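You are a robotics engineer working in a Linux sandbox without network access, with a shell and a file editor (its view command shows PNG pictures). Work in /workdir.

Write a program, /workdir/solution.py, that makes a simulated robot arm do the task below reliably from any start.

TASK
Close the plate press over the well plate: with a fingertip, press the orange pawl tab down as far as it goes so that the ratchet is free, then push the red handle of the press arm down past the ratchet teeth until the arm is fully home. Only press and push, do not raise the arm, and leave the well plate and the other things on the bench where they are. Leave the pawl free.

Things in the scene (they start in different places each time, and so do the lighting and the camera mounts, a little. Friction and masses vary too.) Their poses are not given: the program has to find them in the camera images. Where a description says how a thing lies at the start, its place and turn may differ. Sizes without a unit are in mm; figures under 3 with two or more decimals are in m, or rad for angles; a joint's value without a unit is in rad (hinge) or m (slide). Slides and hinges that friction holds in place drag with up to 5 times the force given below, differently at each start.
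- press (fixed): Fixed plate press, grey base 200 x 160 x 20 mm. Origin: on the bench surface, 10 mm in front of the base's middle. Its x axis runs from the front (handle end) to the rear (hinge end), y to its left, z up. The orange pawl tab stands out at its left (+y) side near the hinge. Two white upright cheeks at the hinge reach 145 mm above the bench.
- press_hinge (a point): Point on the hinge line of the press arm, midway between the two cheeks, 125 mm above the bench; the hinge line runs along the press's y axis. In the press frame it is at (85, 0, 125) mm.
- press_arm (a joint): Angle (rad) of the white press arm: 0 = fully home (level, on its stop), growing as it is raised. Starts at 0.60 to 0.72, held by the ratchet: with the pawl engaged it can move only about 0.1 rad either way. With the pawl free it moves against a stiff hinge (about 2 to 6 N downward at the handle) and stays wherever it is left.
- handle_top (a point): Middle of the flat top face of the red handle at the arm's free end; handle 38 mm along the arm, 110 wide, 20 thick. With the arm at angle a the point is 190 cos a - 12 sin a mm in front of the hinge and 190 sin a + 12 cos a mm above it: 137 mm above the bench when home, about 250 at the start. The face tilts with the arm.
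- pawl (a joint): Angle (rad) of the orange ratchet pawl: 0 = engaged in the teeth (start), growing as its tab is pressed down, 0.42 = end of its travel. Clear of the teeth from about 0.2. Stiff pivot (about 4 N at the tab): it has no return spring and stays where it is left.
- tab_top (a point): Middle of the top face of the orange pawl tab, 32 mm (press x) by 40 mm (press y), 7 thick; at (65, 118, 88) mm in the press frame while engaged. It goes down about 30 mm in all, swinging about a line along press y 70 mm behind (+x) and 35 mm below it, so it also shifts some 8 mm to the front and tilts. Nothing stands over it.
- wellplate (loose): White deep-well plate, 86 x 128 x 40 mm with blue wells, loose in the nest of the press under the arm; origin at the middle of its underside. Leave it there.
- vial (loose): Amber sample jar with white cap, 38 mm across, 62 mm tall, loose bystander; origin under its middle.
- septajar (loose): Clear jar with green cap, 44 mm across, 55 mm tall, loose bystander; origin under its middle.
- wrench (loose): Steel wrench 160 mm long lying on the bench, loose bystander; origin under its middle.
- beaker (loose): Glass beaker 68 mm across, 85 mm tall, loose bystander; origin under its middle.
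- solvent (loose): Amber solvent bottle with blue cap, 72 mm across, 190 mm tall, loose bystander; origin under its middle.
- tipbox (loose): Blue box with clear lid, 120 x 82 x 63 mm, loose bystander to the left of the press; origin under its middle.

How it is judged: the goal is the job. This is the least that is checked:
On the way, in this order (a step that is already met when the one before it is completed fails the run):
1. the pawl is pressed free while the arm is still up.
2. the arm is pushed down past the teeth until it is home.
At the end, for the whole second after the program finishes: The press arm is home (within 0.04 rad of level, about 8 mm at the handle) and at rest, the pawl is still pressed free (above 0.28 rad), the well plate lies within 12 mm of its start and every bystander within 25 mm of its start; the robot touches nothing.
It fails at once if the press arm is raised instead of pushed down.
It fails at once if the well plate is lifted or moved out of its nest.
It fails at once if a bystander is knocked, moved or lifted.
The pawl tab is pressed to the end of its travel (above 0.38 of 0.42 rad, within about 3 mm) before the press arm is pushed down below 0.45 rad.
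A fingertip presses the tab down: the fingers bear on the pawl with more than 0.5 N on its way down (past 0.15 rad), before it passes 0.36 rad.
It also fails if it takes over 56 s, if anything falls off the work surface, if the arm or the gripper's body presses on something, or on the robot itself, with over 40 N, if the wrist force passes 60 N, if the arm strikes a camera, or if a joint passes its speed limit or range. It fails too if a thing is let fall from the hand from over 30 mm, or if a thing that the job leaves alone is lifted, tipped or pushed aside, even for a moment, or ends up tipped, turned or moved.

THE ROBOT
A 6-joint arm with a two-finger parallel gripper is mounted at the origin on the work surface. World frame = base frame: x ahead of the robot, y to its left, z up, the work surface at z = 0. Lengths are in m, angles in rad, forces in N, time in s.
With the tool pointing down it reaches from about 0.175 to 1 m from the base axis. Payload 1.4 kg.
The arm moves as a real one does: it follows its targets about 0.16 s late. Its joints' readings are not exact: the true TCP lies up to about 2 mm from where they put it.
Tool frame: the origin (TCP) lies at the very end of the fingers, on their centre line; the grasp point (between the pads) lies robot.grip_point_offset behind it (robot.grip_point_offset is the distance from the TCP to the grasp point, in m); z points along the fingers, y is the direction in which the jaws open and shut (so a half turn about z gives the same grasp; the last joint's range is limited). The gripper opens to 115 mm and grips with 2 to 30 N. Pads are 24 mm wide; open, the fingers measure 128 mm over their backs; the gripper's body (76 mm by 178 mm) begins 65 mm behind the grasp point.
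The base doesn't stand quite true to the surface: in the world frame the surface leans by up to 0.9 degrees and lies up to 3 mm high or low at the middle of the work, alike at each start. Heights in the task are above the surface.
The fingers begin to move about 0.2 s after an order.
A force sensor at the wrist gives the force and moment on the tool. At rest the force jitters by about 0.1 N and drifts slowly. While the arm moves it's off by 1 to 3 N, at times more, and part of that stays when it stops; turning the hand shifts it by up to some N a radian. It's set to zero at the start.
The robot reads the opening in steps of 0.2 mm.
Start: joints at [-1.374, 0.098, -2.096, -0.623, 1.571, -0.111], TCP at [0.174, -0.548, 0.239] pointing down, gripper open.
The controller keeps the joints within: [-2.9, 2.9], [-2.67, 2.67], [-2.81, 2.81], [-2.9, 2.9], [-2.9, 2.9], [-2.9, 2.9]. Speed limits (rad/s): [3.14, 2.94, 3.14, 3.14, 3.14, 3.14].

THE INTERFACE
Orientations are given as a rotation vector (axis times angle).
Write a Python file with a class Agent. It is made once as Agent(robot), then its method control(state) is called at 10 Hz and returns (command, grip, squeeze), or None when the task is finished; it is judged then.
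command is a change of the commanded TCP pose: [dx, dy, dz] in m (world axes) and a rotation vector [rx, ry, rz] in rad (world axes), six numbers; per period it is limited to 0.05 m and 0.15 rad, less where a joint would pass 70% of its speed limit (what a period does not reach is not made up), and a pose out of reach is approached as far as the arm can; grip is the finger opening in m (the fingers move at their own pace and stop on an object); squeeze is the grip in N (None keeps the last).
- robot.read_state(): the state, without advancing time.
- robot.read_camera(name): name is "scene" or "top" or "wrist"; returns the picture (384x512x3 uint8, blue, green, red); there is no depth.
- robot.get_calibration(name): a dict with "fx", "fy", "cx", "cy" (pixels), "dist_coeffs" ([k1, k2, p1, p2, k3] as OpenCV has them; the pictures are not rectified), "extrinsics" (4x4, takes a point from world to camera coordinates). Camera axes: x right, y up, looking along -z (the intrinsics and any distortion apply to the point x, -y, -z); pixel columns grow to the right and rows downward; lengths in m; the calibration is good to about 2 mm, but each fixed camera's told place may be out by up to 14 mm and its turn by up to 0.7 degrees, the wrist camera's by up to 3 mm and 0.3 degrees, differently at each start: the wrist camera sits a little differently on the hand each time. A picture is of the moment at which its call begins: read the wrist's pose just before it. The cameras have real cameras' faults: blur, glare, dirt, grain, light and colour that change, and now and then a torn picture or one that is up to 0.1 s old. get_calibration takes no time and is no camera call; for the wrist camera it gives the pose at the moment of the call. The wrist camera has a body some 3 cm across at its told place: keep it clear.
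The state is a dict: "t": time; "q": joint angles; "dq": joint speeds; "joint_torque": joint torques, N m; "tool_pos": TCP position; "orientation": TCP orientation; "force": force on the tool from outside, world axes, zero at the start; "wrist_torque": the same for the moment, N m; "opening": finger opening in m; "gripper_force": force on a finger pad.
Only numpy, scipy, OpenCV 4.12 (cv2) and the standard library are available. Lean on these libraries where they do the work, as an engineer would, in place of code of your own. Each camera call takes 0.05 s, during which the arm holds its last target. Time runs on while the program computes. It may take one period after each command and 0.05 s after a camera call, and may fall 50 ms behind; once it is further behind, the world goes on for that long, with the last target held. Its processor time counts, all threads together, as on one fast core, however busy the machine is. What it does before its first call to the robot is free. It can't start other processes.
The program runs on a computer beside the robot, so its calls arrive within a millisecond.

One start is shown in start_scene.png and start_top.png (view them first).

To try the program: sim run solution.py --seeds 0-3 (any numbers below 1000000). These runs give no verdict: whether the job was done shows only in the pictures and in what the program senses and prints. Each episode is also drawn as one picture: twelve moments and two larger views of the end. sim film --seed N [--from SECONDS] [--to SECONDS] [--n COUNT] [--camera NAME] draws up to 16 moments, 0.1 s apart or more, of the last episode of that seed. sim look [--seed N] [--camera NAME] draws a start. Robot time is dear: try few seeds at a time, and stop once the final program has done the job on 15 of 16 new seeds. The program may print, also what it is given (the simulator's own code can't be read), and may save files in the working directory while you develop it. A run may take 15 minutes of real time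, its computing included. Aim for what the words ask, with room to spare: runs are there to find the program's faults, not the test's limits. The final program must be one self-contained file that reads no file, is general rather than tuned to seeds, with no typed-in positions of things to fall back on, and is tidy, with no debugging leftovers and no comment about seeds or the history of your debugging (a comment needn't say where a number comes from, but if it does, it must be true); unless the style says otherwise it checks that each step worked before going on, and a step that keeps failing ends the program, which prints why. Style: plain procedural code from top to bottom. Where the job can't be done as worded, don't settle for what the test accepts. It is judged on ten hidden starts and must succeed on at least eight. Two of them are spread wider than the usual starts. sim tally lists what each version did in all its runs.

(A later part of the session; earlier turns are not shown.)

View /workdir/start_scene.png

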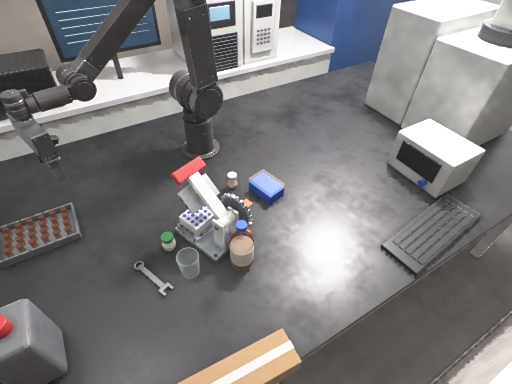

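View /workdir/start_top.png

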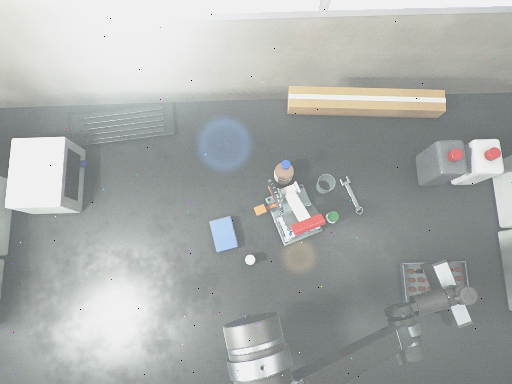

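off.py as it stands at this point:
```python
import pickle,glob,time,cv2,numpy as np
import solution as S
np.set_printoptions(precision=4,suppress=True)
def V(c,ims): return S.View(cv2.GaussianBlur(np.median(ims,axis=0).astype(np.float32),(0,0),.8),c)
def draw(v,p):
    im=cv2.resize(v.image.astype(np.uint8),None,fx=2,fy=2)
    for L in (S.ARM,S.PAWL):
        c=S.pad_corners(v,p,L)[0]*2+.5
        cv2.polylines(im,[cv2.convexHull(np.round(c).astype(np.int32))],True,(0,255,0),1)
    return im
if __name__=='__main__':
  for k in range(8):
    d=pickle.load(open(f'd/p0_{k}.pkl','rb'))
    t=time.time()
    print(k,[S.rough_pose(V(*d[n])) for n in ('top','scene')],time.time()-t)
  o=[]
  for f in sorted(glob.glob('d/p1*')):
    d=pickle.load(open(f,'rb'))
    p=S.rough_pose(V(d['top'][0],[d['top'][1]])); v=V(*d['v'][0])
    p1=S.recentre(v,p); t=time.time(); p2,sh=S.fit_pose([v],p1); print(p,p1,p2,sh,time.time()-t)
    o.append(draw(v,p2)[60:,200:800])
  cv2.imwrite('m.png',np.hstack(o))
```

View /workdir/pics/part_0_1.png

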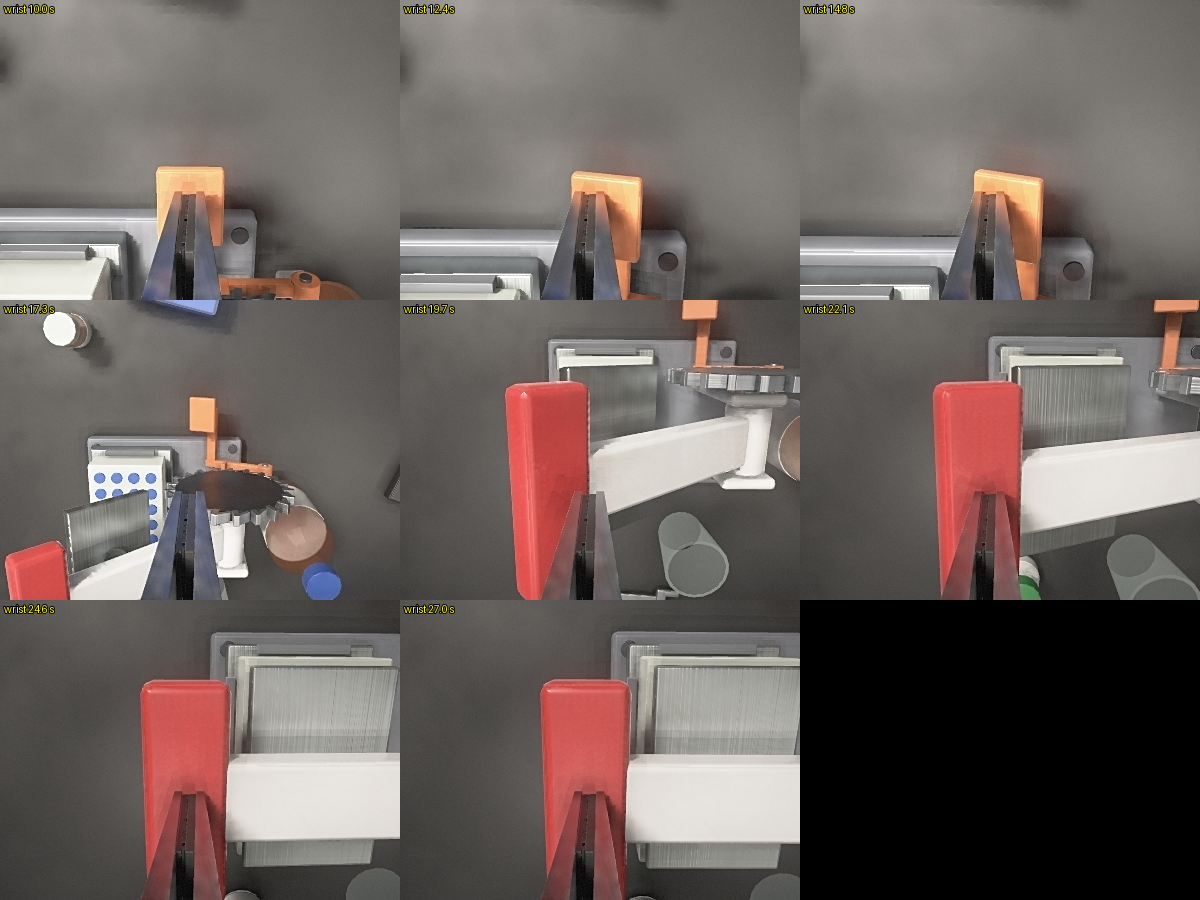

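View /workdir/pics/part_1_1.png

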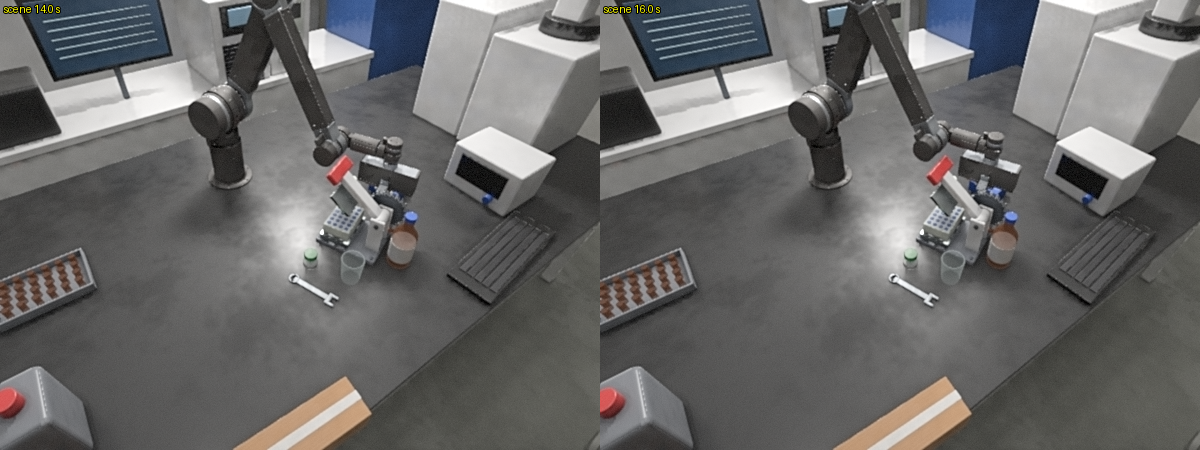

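```bash
cd /workdir; cat > kin.py <<'E'
from off import *
import re
Q=np.array([[0.0986,-2.0972],[-0.11542851,-1.90385788],[0.08892616,-1.86887647],[-0.15200346,-1.93528203],[0.06700274,-1.89261398],[-0.02393659,-1.81858078],[0.20770853,-1.73137958],[-0.16371049,-1.94541343],[0.06763071,-1.89171748]])
P=[[.174,-.5472,.2373]]
D={tuple(np.round(d['o'][:2],2)):d for d in (pickle.load(open(f,'rb')) for f in glob.glob('d/p1*'))}
print(D.keys())
for key in ([.548,-.127],[.507,.188],[.573,-.029],[.515,-.103]):
    d=D[min(D,key=lambda k:np.linalg.norm(np.array(k)-key))]
    for p in ([0,.0693,.4009],[.065,.125,.3305]): P.append(S.to_world(np.r_[d['o'],d['yaw']],p))
P=np.array(P); r=np.hypot(P[:,0],P[:,1]); z=P[:,2]
a,b=Q[:,0],Q[:,0]-Q[:,1]; o=np.ones(9)
A=np.vstack([np.c_[np.sin(a),np.sin(b),o,0*o],np.c_[np.cos(a),np.cos(b),0*o,o]])
x=np.linalg.lstsq(A,np.r_[r,z],rcond=None)[0]; print(x,np.abs(A@x-np.r_[r,z]).max())
ims=[]
for n,box in (('scene',(0,200,0,240)),('top',(220,384,300,512))):
    Ds=[pickle.load(open(f'd/p0_{k}.pkl','rb')) for k in (0,5)]
    row=[]
    for d in Ds:
        im=cv2.resize(np.median(d[n][1],0).astype(np.uint8),None,fx=4,fy=4,interpolation=cv2.INTER_CUBIC)
        im=(255*(im/255)**.6).astype(np.uint8)
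        u=np.array([.174,-.5472,0]); R=np.linalg.norm(u); u/=R
        for rr in (R,R-x[2]):
            pts=S.project(d[n][0],np.array([u*rr+[0,0,.2373+h] for h in np.arange(0,.31,.05)]))*4+1.5
            for p in pts: cv2.circle(im,tuple(int(v) for v in p),3,(0,0,255),-1)
        row.append(cv2.resize(im[box[0]*4:box[1]*4,box[2]*4:box[3]*4],(900,int(900*(box[1]-box[0])/(box[3]-box[2])))))
    ims.append(np.hstack(row))
cv2.imwrite('m.png',np.vstack(ims))
E
python3 kin.py
```

View /workdir/m.png

```text
dict_keys([(np.float64(0.57), np.float64(-0.03)), (np.float64(0.51), np.float64(0.19)), (np.float64(0.55), np.float64(-0.13)), (np.float64(0.51), np.float64(-0.1))])
[0.4322 0.4448 0.1712 0.0676] 0.00038857105984957396
```

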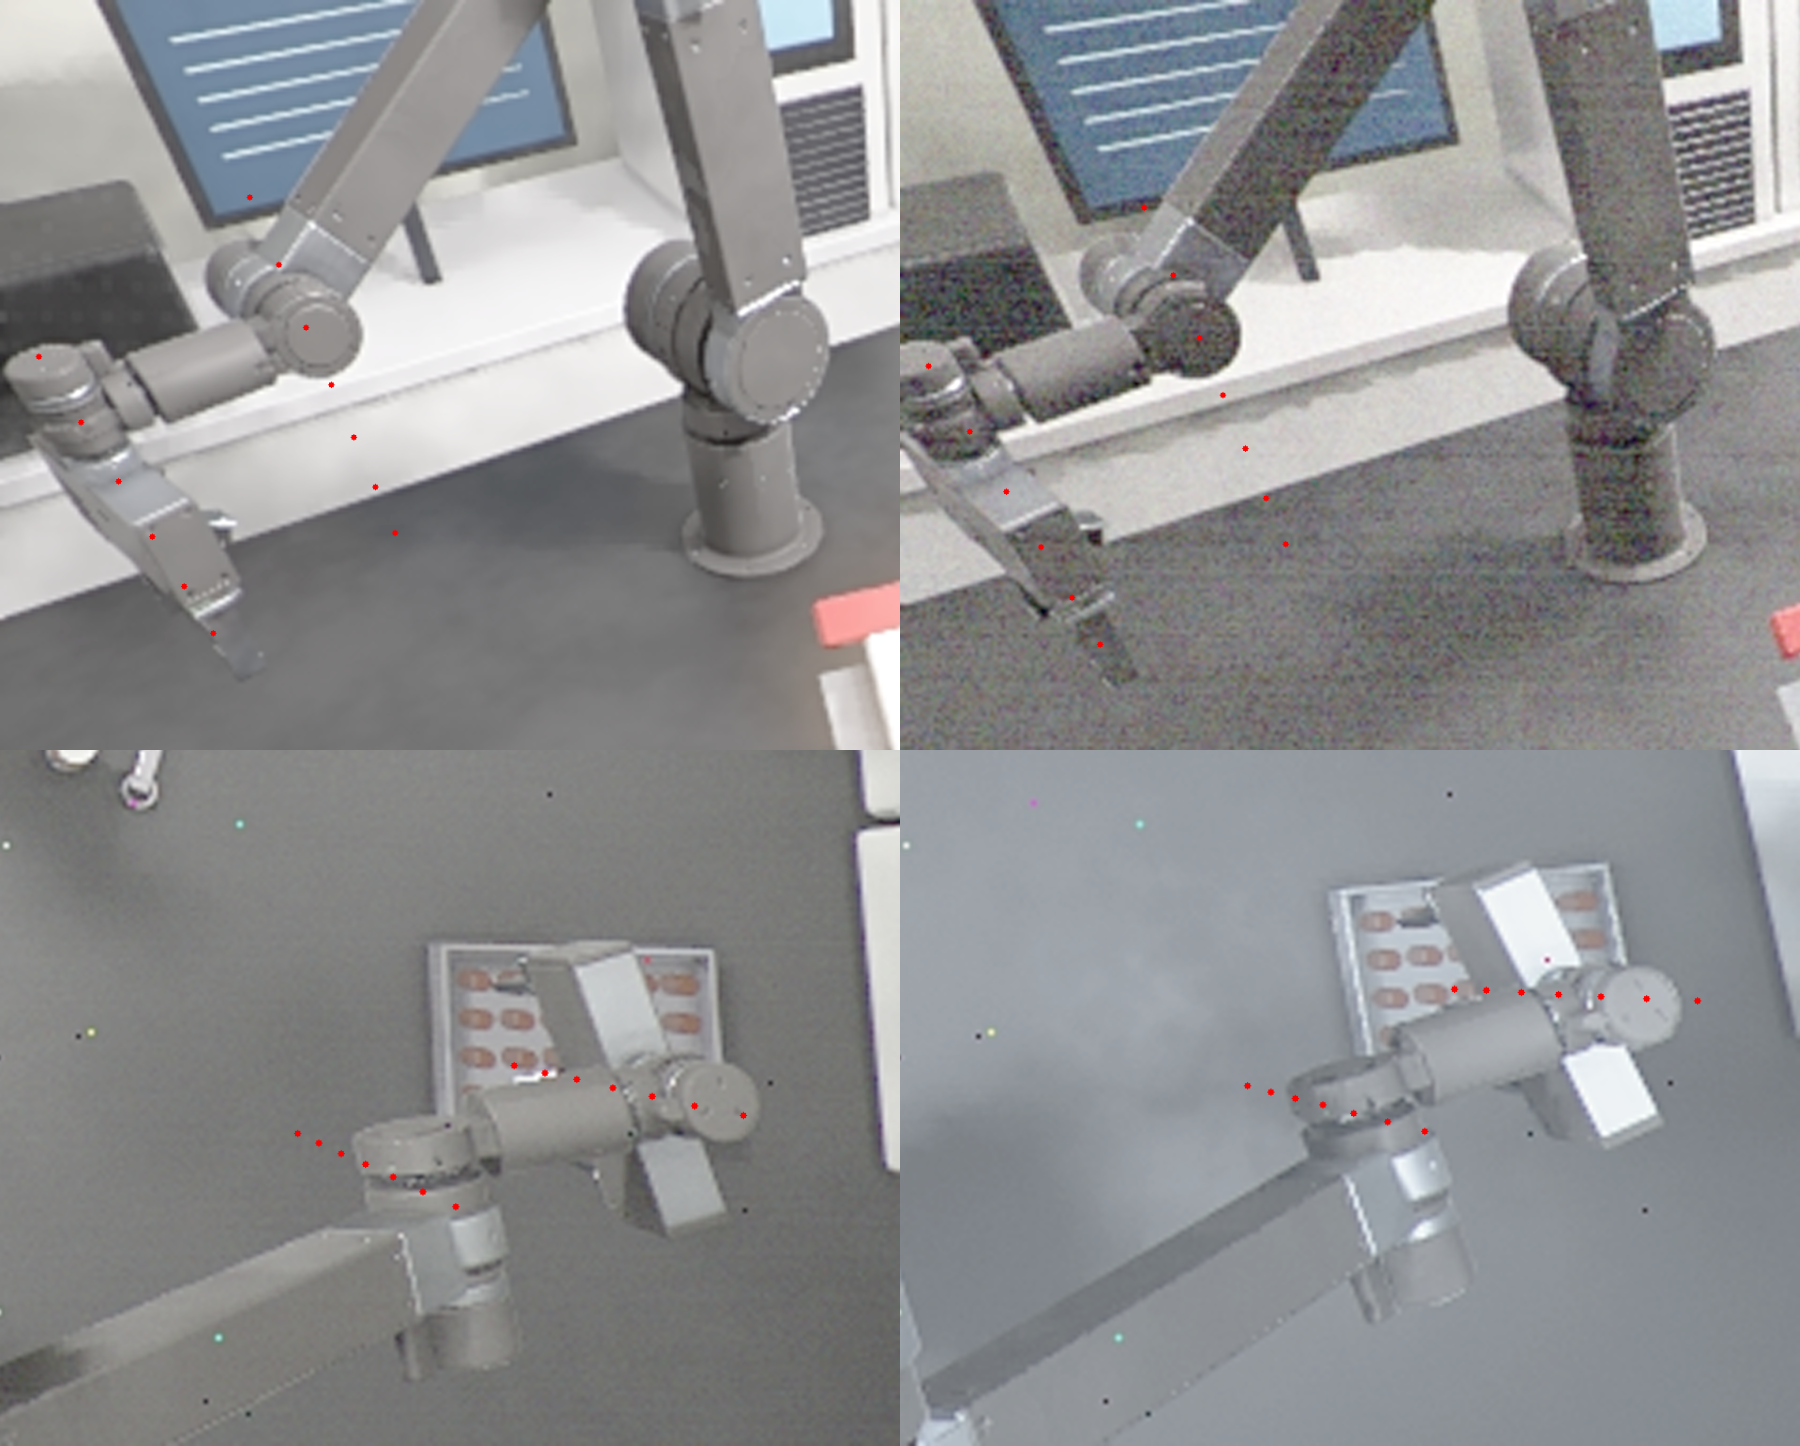

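```bash
cd /workdir; cat > clear.py <<'E'
from off import *
from scipy.spatial.transform import Rotation as R
from scipy.spatial import cKDTree
from itertools import product
# bottle cap / positions in press frame
for k in range(8):
    d=pickle.load(open(f'd/p0_{k}.pkl','rb')); v=V(*d['top']); p=S.rough_pose(v)
    b,g,r=cv2.split(v.image); n,l,st,c=cv2.connectedComponentsWithStats(((b-r)>70).astype(np.uint8))
    out=[]
    for i in range(1,n):
        if st[i,4]>35:
            z=.19 if st[i,4]<150 else .06
            w=S.back_project(v.calibration,c[i][None],z)[0]; q=R.from_euler('z',-p[3]).apply(np.r_[w-p[:2],0])[:2]
            if np.linalg.norm(q)<.4: out.append((z,(q*1e3).round()))
    print(k,'r %.3f rel yaw %.2f'%(np.hypot(*p[:2]),p[3]-np.arctan2(p[1],p[0])),out)
def box(lo,hi,s=.006): return np.array(list(product(*[np.linspace(a,b,max(2,int((b-a)/s)+1)) for a,b in zip(lo,hi)])))
def cyl(c,r,h,ax):
    t=np.linspace(0,6.28,60); P=np.array([[rr*np.cos(a),rr*np.sin(a),z] for a in t for rr in (r,.7*r,.4*r) for z in np.linspace(0,h,max(2,int(h/.008)))])
    return (P if ax=='z' else P[:,[0,2,1]])+c
def obst(angles):
    o={'handle':np.vstack([S.on_lever(S.ARM,a,np.vstack([box([-.019,-.055,-.02],[.019,.055,0]),box([.02,-.02,-.025],[.19,.02,0]),box([.045,-.066,-.07],[.135,.066,-.06])])) for a in angles]),
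    'wheel':cyl([.085,.048,.125],.072,.012,'y'),'bottle':cyl([.185,.03,0],.036,.19,'z'),'tipbox':box([-.02,.19,.06],[.16,.3,.063])}
    return o
def seg(P,a,b,r):
    t=np.clip((P-a)@(b-a)/((b-a)@(b-a)),0,1); return np.linalg.norm(P-a-t[:,None]*(b-a),axis=1).min()-r
def clear(tcp,al,be,rel,rad,O):
    base=-rad*np.array([np.cos(rel),-np.sin(rel),0])
    H=(R.from_rotvec([-be,al,0])*R.from_euler('xz',[np.pi,np.pi/2])).as_matrix(); z=H[:,2]
    W=tcp-.21*z; e=W-base; e[2]=0; e/=np.linalg.norm(e); left=np.cross([0,0,1],e)
    u=np.cross(z,left); u/=np.linalg.norm(u); u*=np.sign(u@e); J=W-.171*u
    sh=base+[0,0,.278]; dv=J-sh; D=np.linalg.norm(dv); a=(.432**2-.445**2+D*D)/(2*D); E=sh+dv/D*a+np.cross(dv/D,left)*np.sqrt(.432**2-a*a)
    res={}
    for n,P in O.items():
        L=(P-tcp)@H
        body=np.linalg.norm(np.maximum(np.abs(L-[0,0,-.122])-[.038,.089,.046],0),axis=1).min()
        res[n]=min(body,seg(P,W,J,.036),seg(P,J,J-.11*left,.045),seg(P,J-.06*left,E-.06*left,.04),seg(P,W,W+.04*z,.035),np.linalg.norm(L-[.07,0,-.15],axis=1).min()-.025)
    return res,D
if __name__=='__main__':
  O=obst([.6,.66,.72])
  for al,be in [(0,0),(15,0),(25,0),(0,20),(15,15),(20,15),(20,20),(25,15),(25,25)]:
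    out=[]
    for rel in (-60,-45,-30,-15,0,20,40):
        m={}
        for rad in (.44,.6):
          for ang in (0,.45):
            r,_=clear(S.on_lever(S.PAWL,ang),*np.radians([al,be,rel]),rad,O)
            for k in r: m[k]=min(m.get(k,1),r[k])
        k=min(m,key=m.get); out.append('%s%4d/%3d'%(k[0],m[k]*1e3,m['handle']*1e3))
    print(al,be,out)
  for al in (0,10,15,20):
    print('handle',al,[({k:round(v*1e3) for k,v in r.items() if k!='tipbox'},round(D,3)) for a in (0,.66) for r,D in [clear(S.on_lever(S.ARM,a),np.radians(al),0,0,.42,obst([a]))]])
E
python3 clear.py
```

```text
0 r 0.536 rel yaw -0.03 [(0.19, array([158., -26.]))]
1 r 0.580 rel yaw -0.23 [(0.19, array([151., -17.])), (0.06, array([ 13., 257.]))]
2 r 0.568 rel yaw 0.19 [(0.19, array([156., -24.])), (0.06, array([ 25., 284.]))]
3 r 0.548 rel yaw 0.09 [(0.19, array([160., -20.])), (0.19, array([-27., 210.]))]
4 r 0.571 rel yaw -0.50 [(0.19, array([153., -23.]))]
5 r 0.542 rel yaw -0.06 [(0.19, array([159., -14.])), (0.19, array([-13., 198.]))]
6 r 0.524 rel yaw -0.04 [(0.19, array([157., -26.])), (0.19, array([-23., 247.])), (0.19, array([-18., 202.]))]
7 r 0.480 rel yaw -0.61 [(0.19, array([155., -16.])), (0.06, array([ 29., 264.]))]
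0 0 ['h -26/-26', 'h -44/-44', 'h -44/-44', 'h -43/-43', 'h -34/-34', 'h  -7/ -7', 'h  13/ 13']
15 0 ['b  14/ 15', 'h   5/  5', 'h  -4/ -4', 'h -11/-11', 'h -11/-11', 'h -16/-16', 'h  -8/ -8']
25 0 ['b  14/ 27', 'b  14/ 27', 'b  14/ 27', 'b  14/ 27', 'b  14/ 27', 'b  14/ 16', 'h   5/  5']
0 20 ['h  11/ 11', 'h -11/-11', 'h -22/-22', 'h -35/-35', 'h -43/-43', 'h -20/-20', 'h  34/ 34']
15 15 ['b  33/ 39', 'h  29/ 29', 'h  19/ 19', 'h  14/ 14', 'h   1/  1', 'h -18/-18', 'h   8/  8']
20 15 ['t  28/ 43', 't  28/ 43', 't  28/ 36', 't  28/ 33', 'h  22/ 22', 'h  -2/ -2', 'h   7/  7']
20 20 ['t  22/ 51', 't  22/ 51', 't  22/ 47', 't  22/ 41', 't  22/ 26', 'h   2/  2', 'h  16/ 16']
25 15 ['t  24/ 49', 't  24/ 49', 't  24/ 49', 't  24/ 49', 't  24/ 41', 'h  16/ 16', 'h  15/ 15']
25 25 ['t  14/ 64', 't  14/ 64', 't  14/ 64', 't  14/ 64', 't  14/ 49', 't  14/ 25', 't  14/ 30']
handle 0 [({'handle': 76, 'wheel': 63, 'bottle': 167}, np.float64(0.16)), ({'handle': 64, 'wheel': 137, 'bottle': 181}, np.float64(0.265))]
handle 10 [({'handle': 59, 'wheel': 43, 'bottle': 152}, np.float64(0.206)), ({'handle': 67, 'wheel': 118, 'bottle': 160}, np.float64(0.311))]
handle 15 [({'handle': 50, 'wheel': 35, 'bottle': 143}, np.float64(0.23)), ({'handle': 69, 'wheel': 109, 'bottle': 150}, np.float64(0.334))]
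handle 20 [({'handle': 41, 'wheel': 26, 'bottle': 132}, np.float64(0.254)), ({'handle': 70, 'wheel': 99, 'bottle': 141}, np.float64(0.356))]
```

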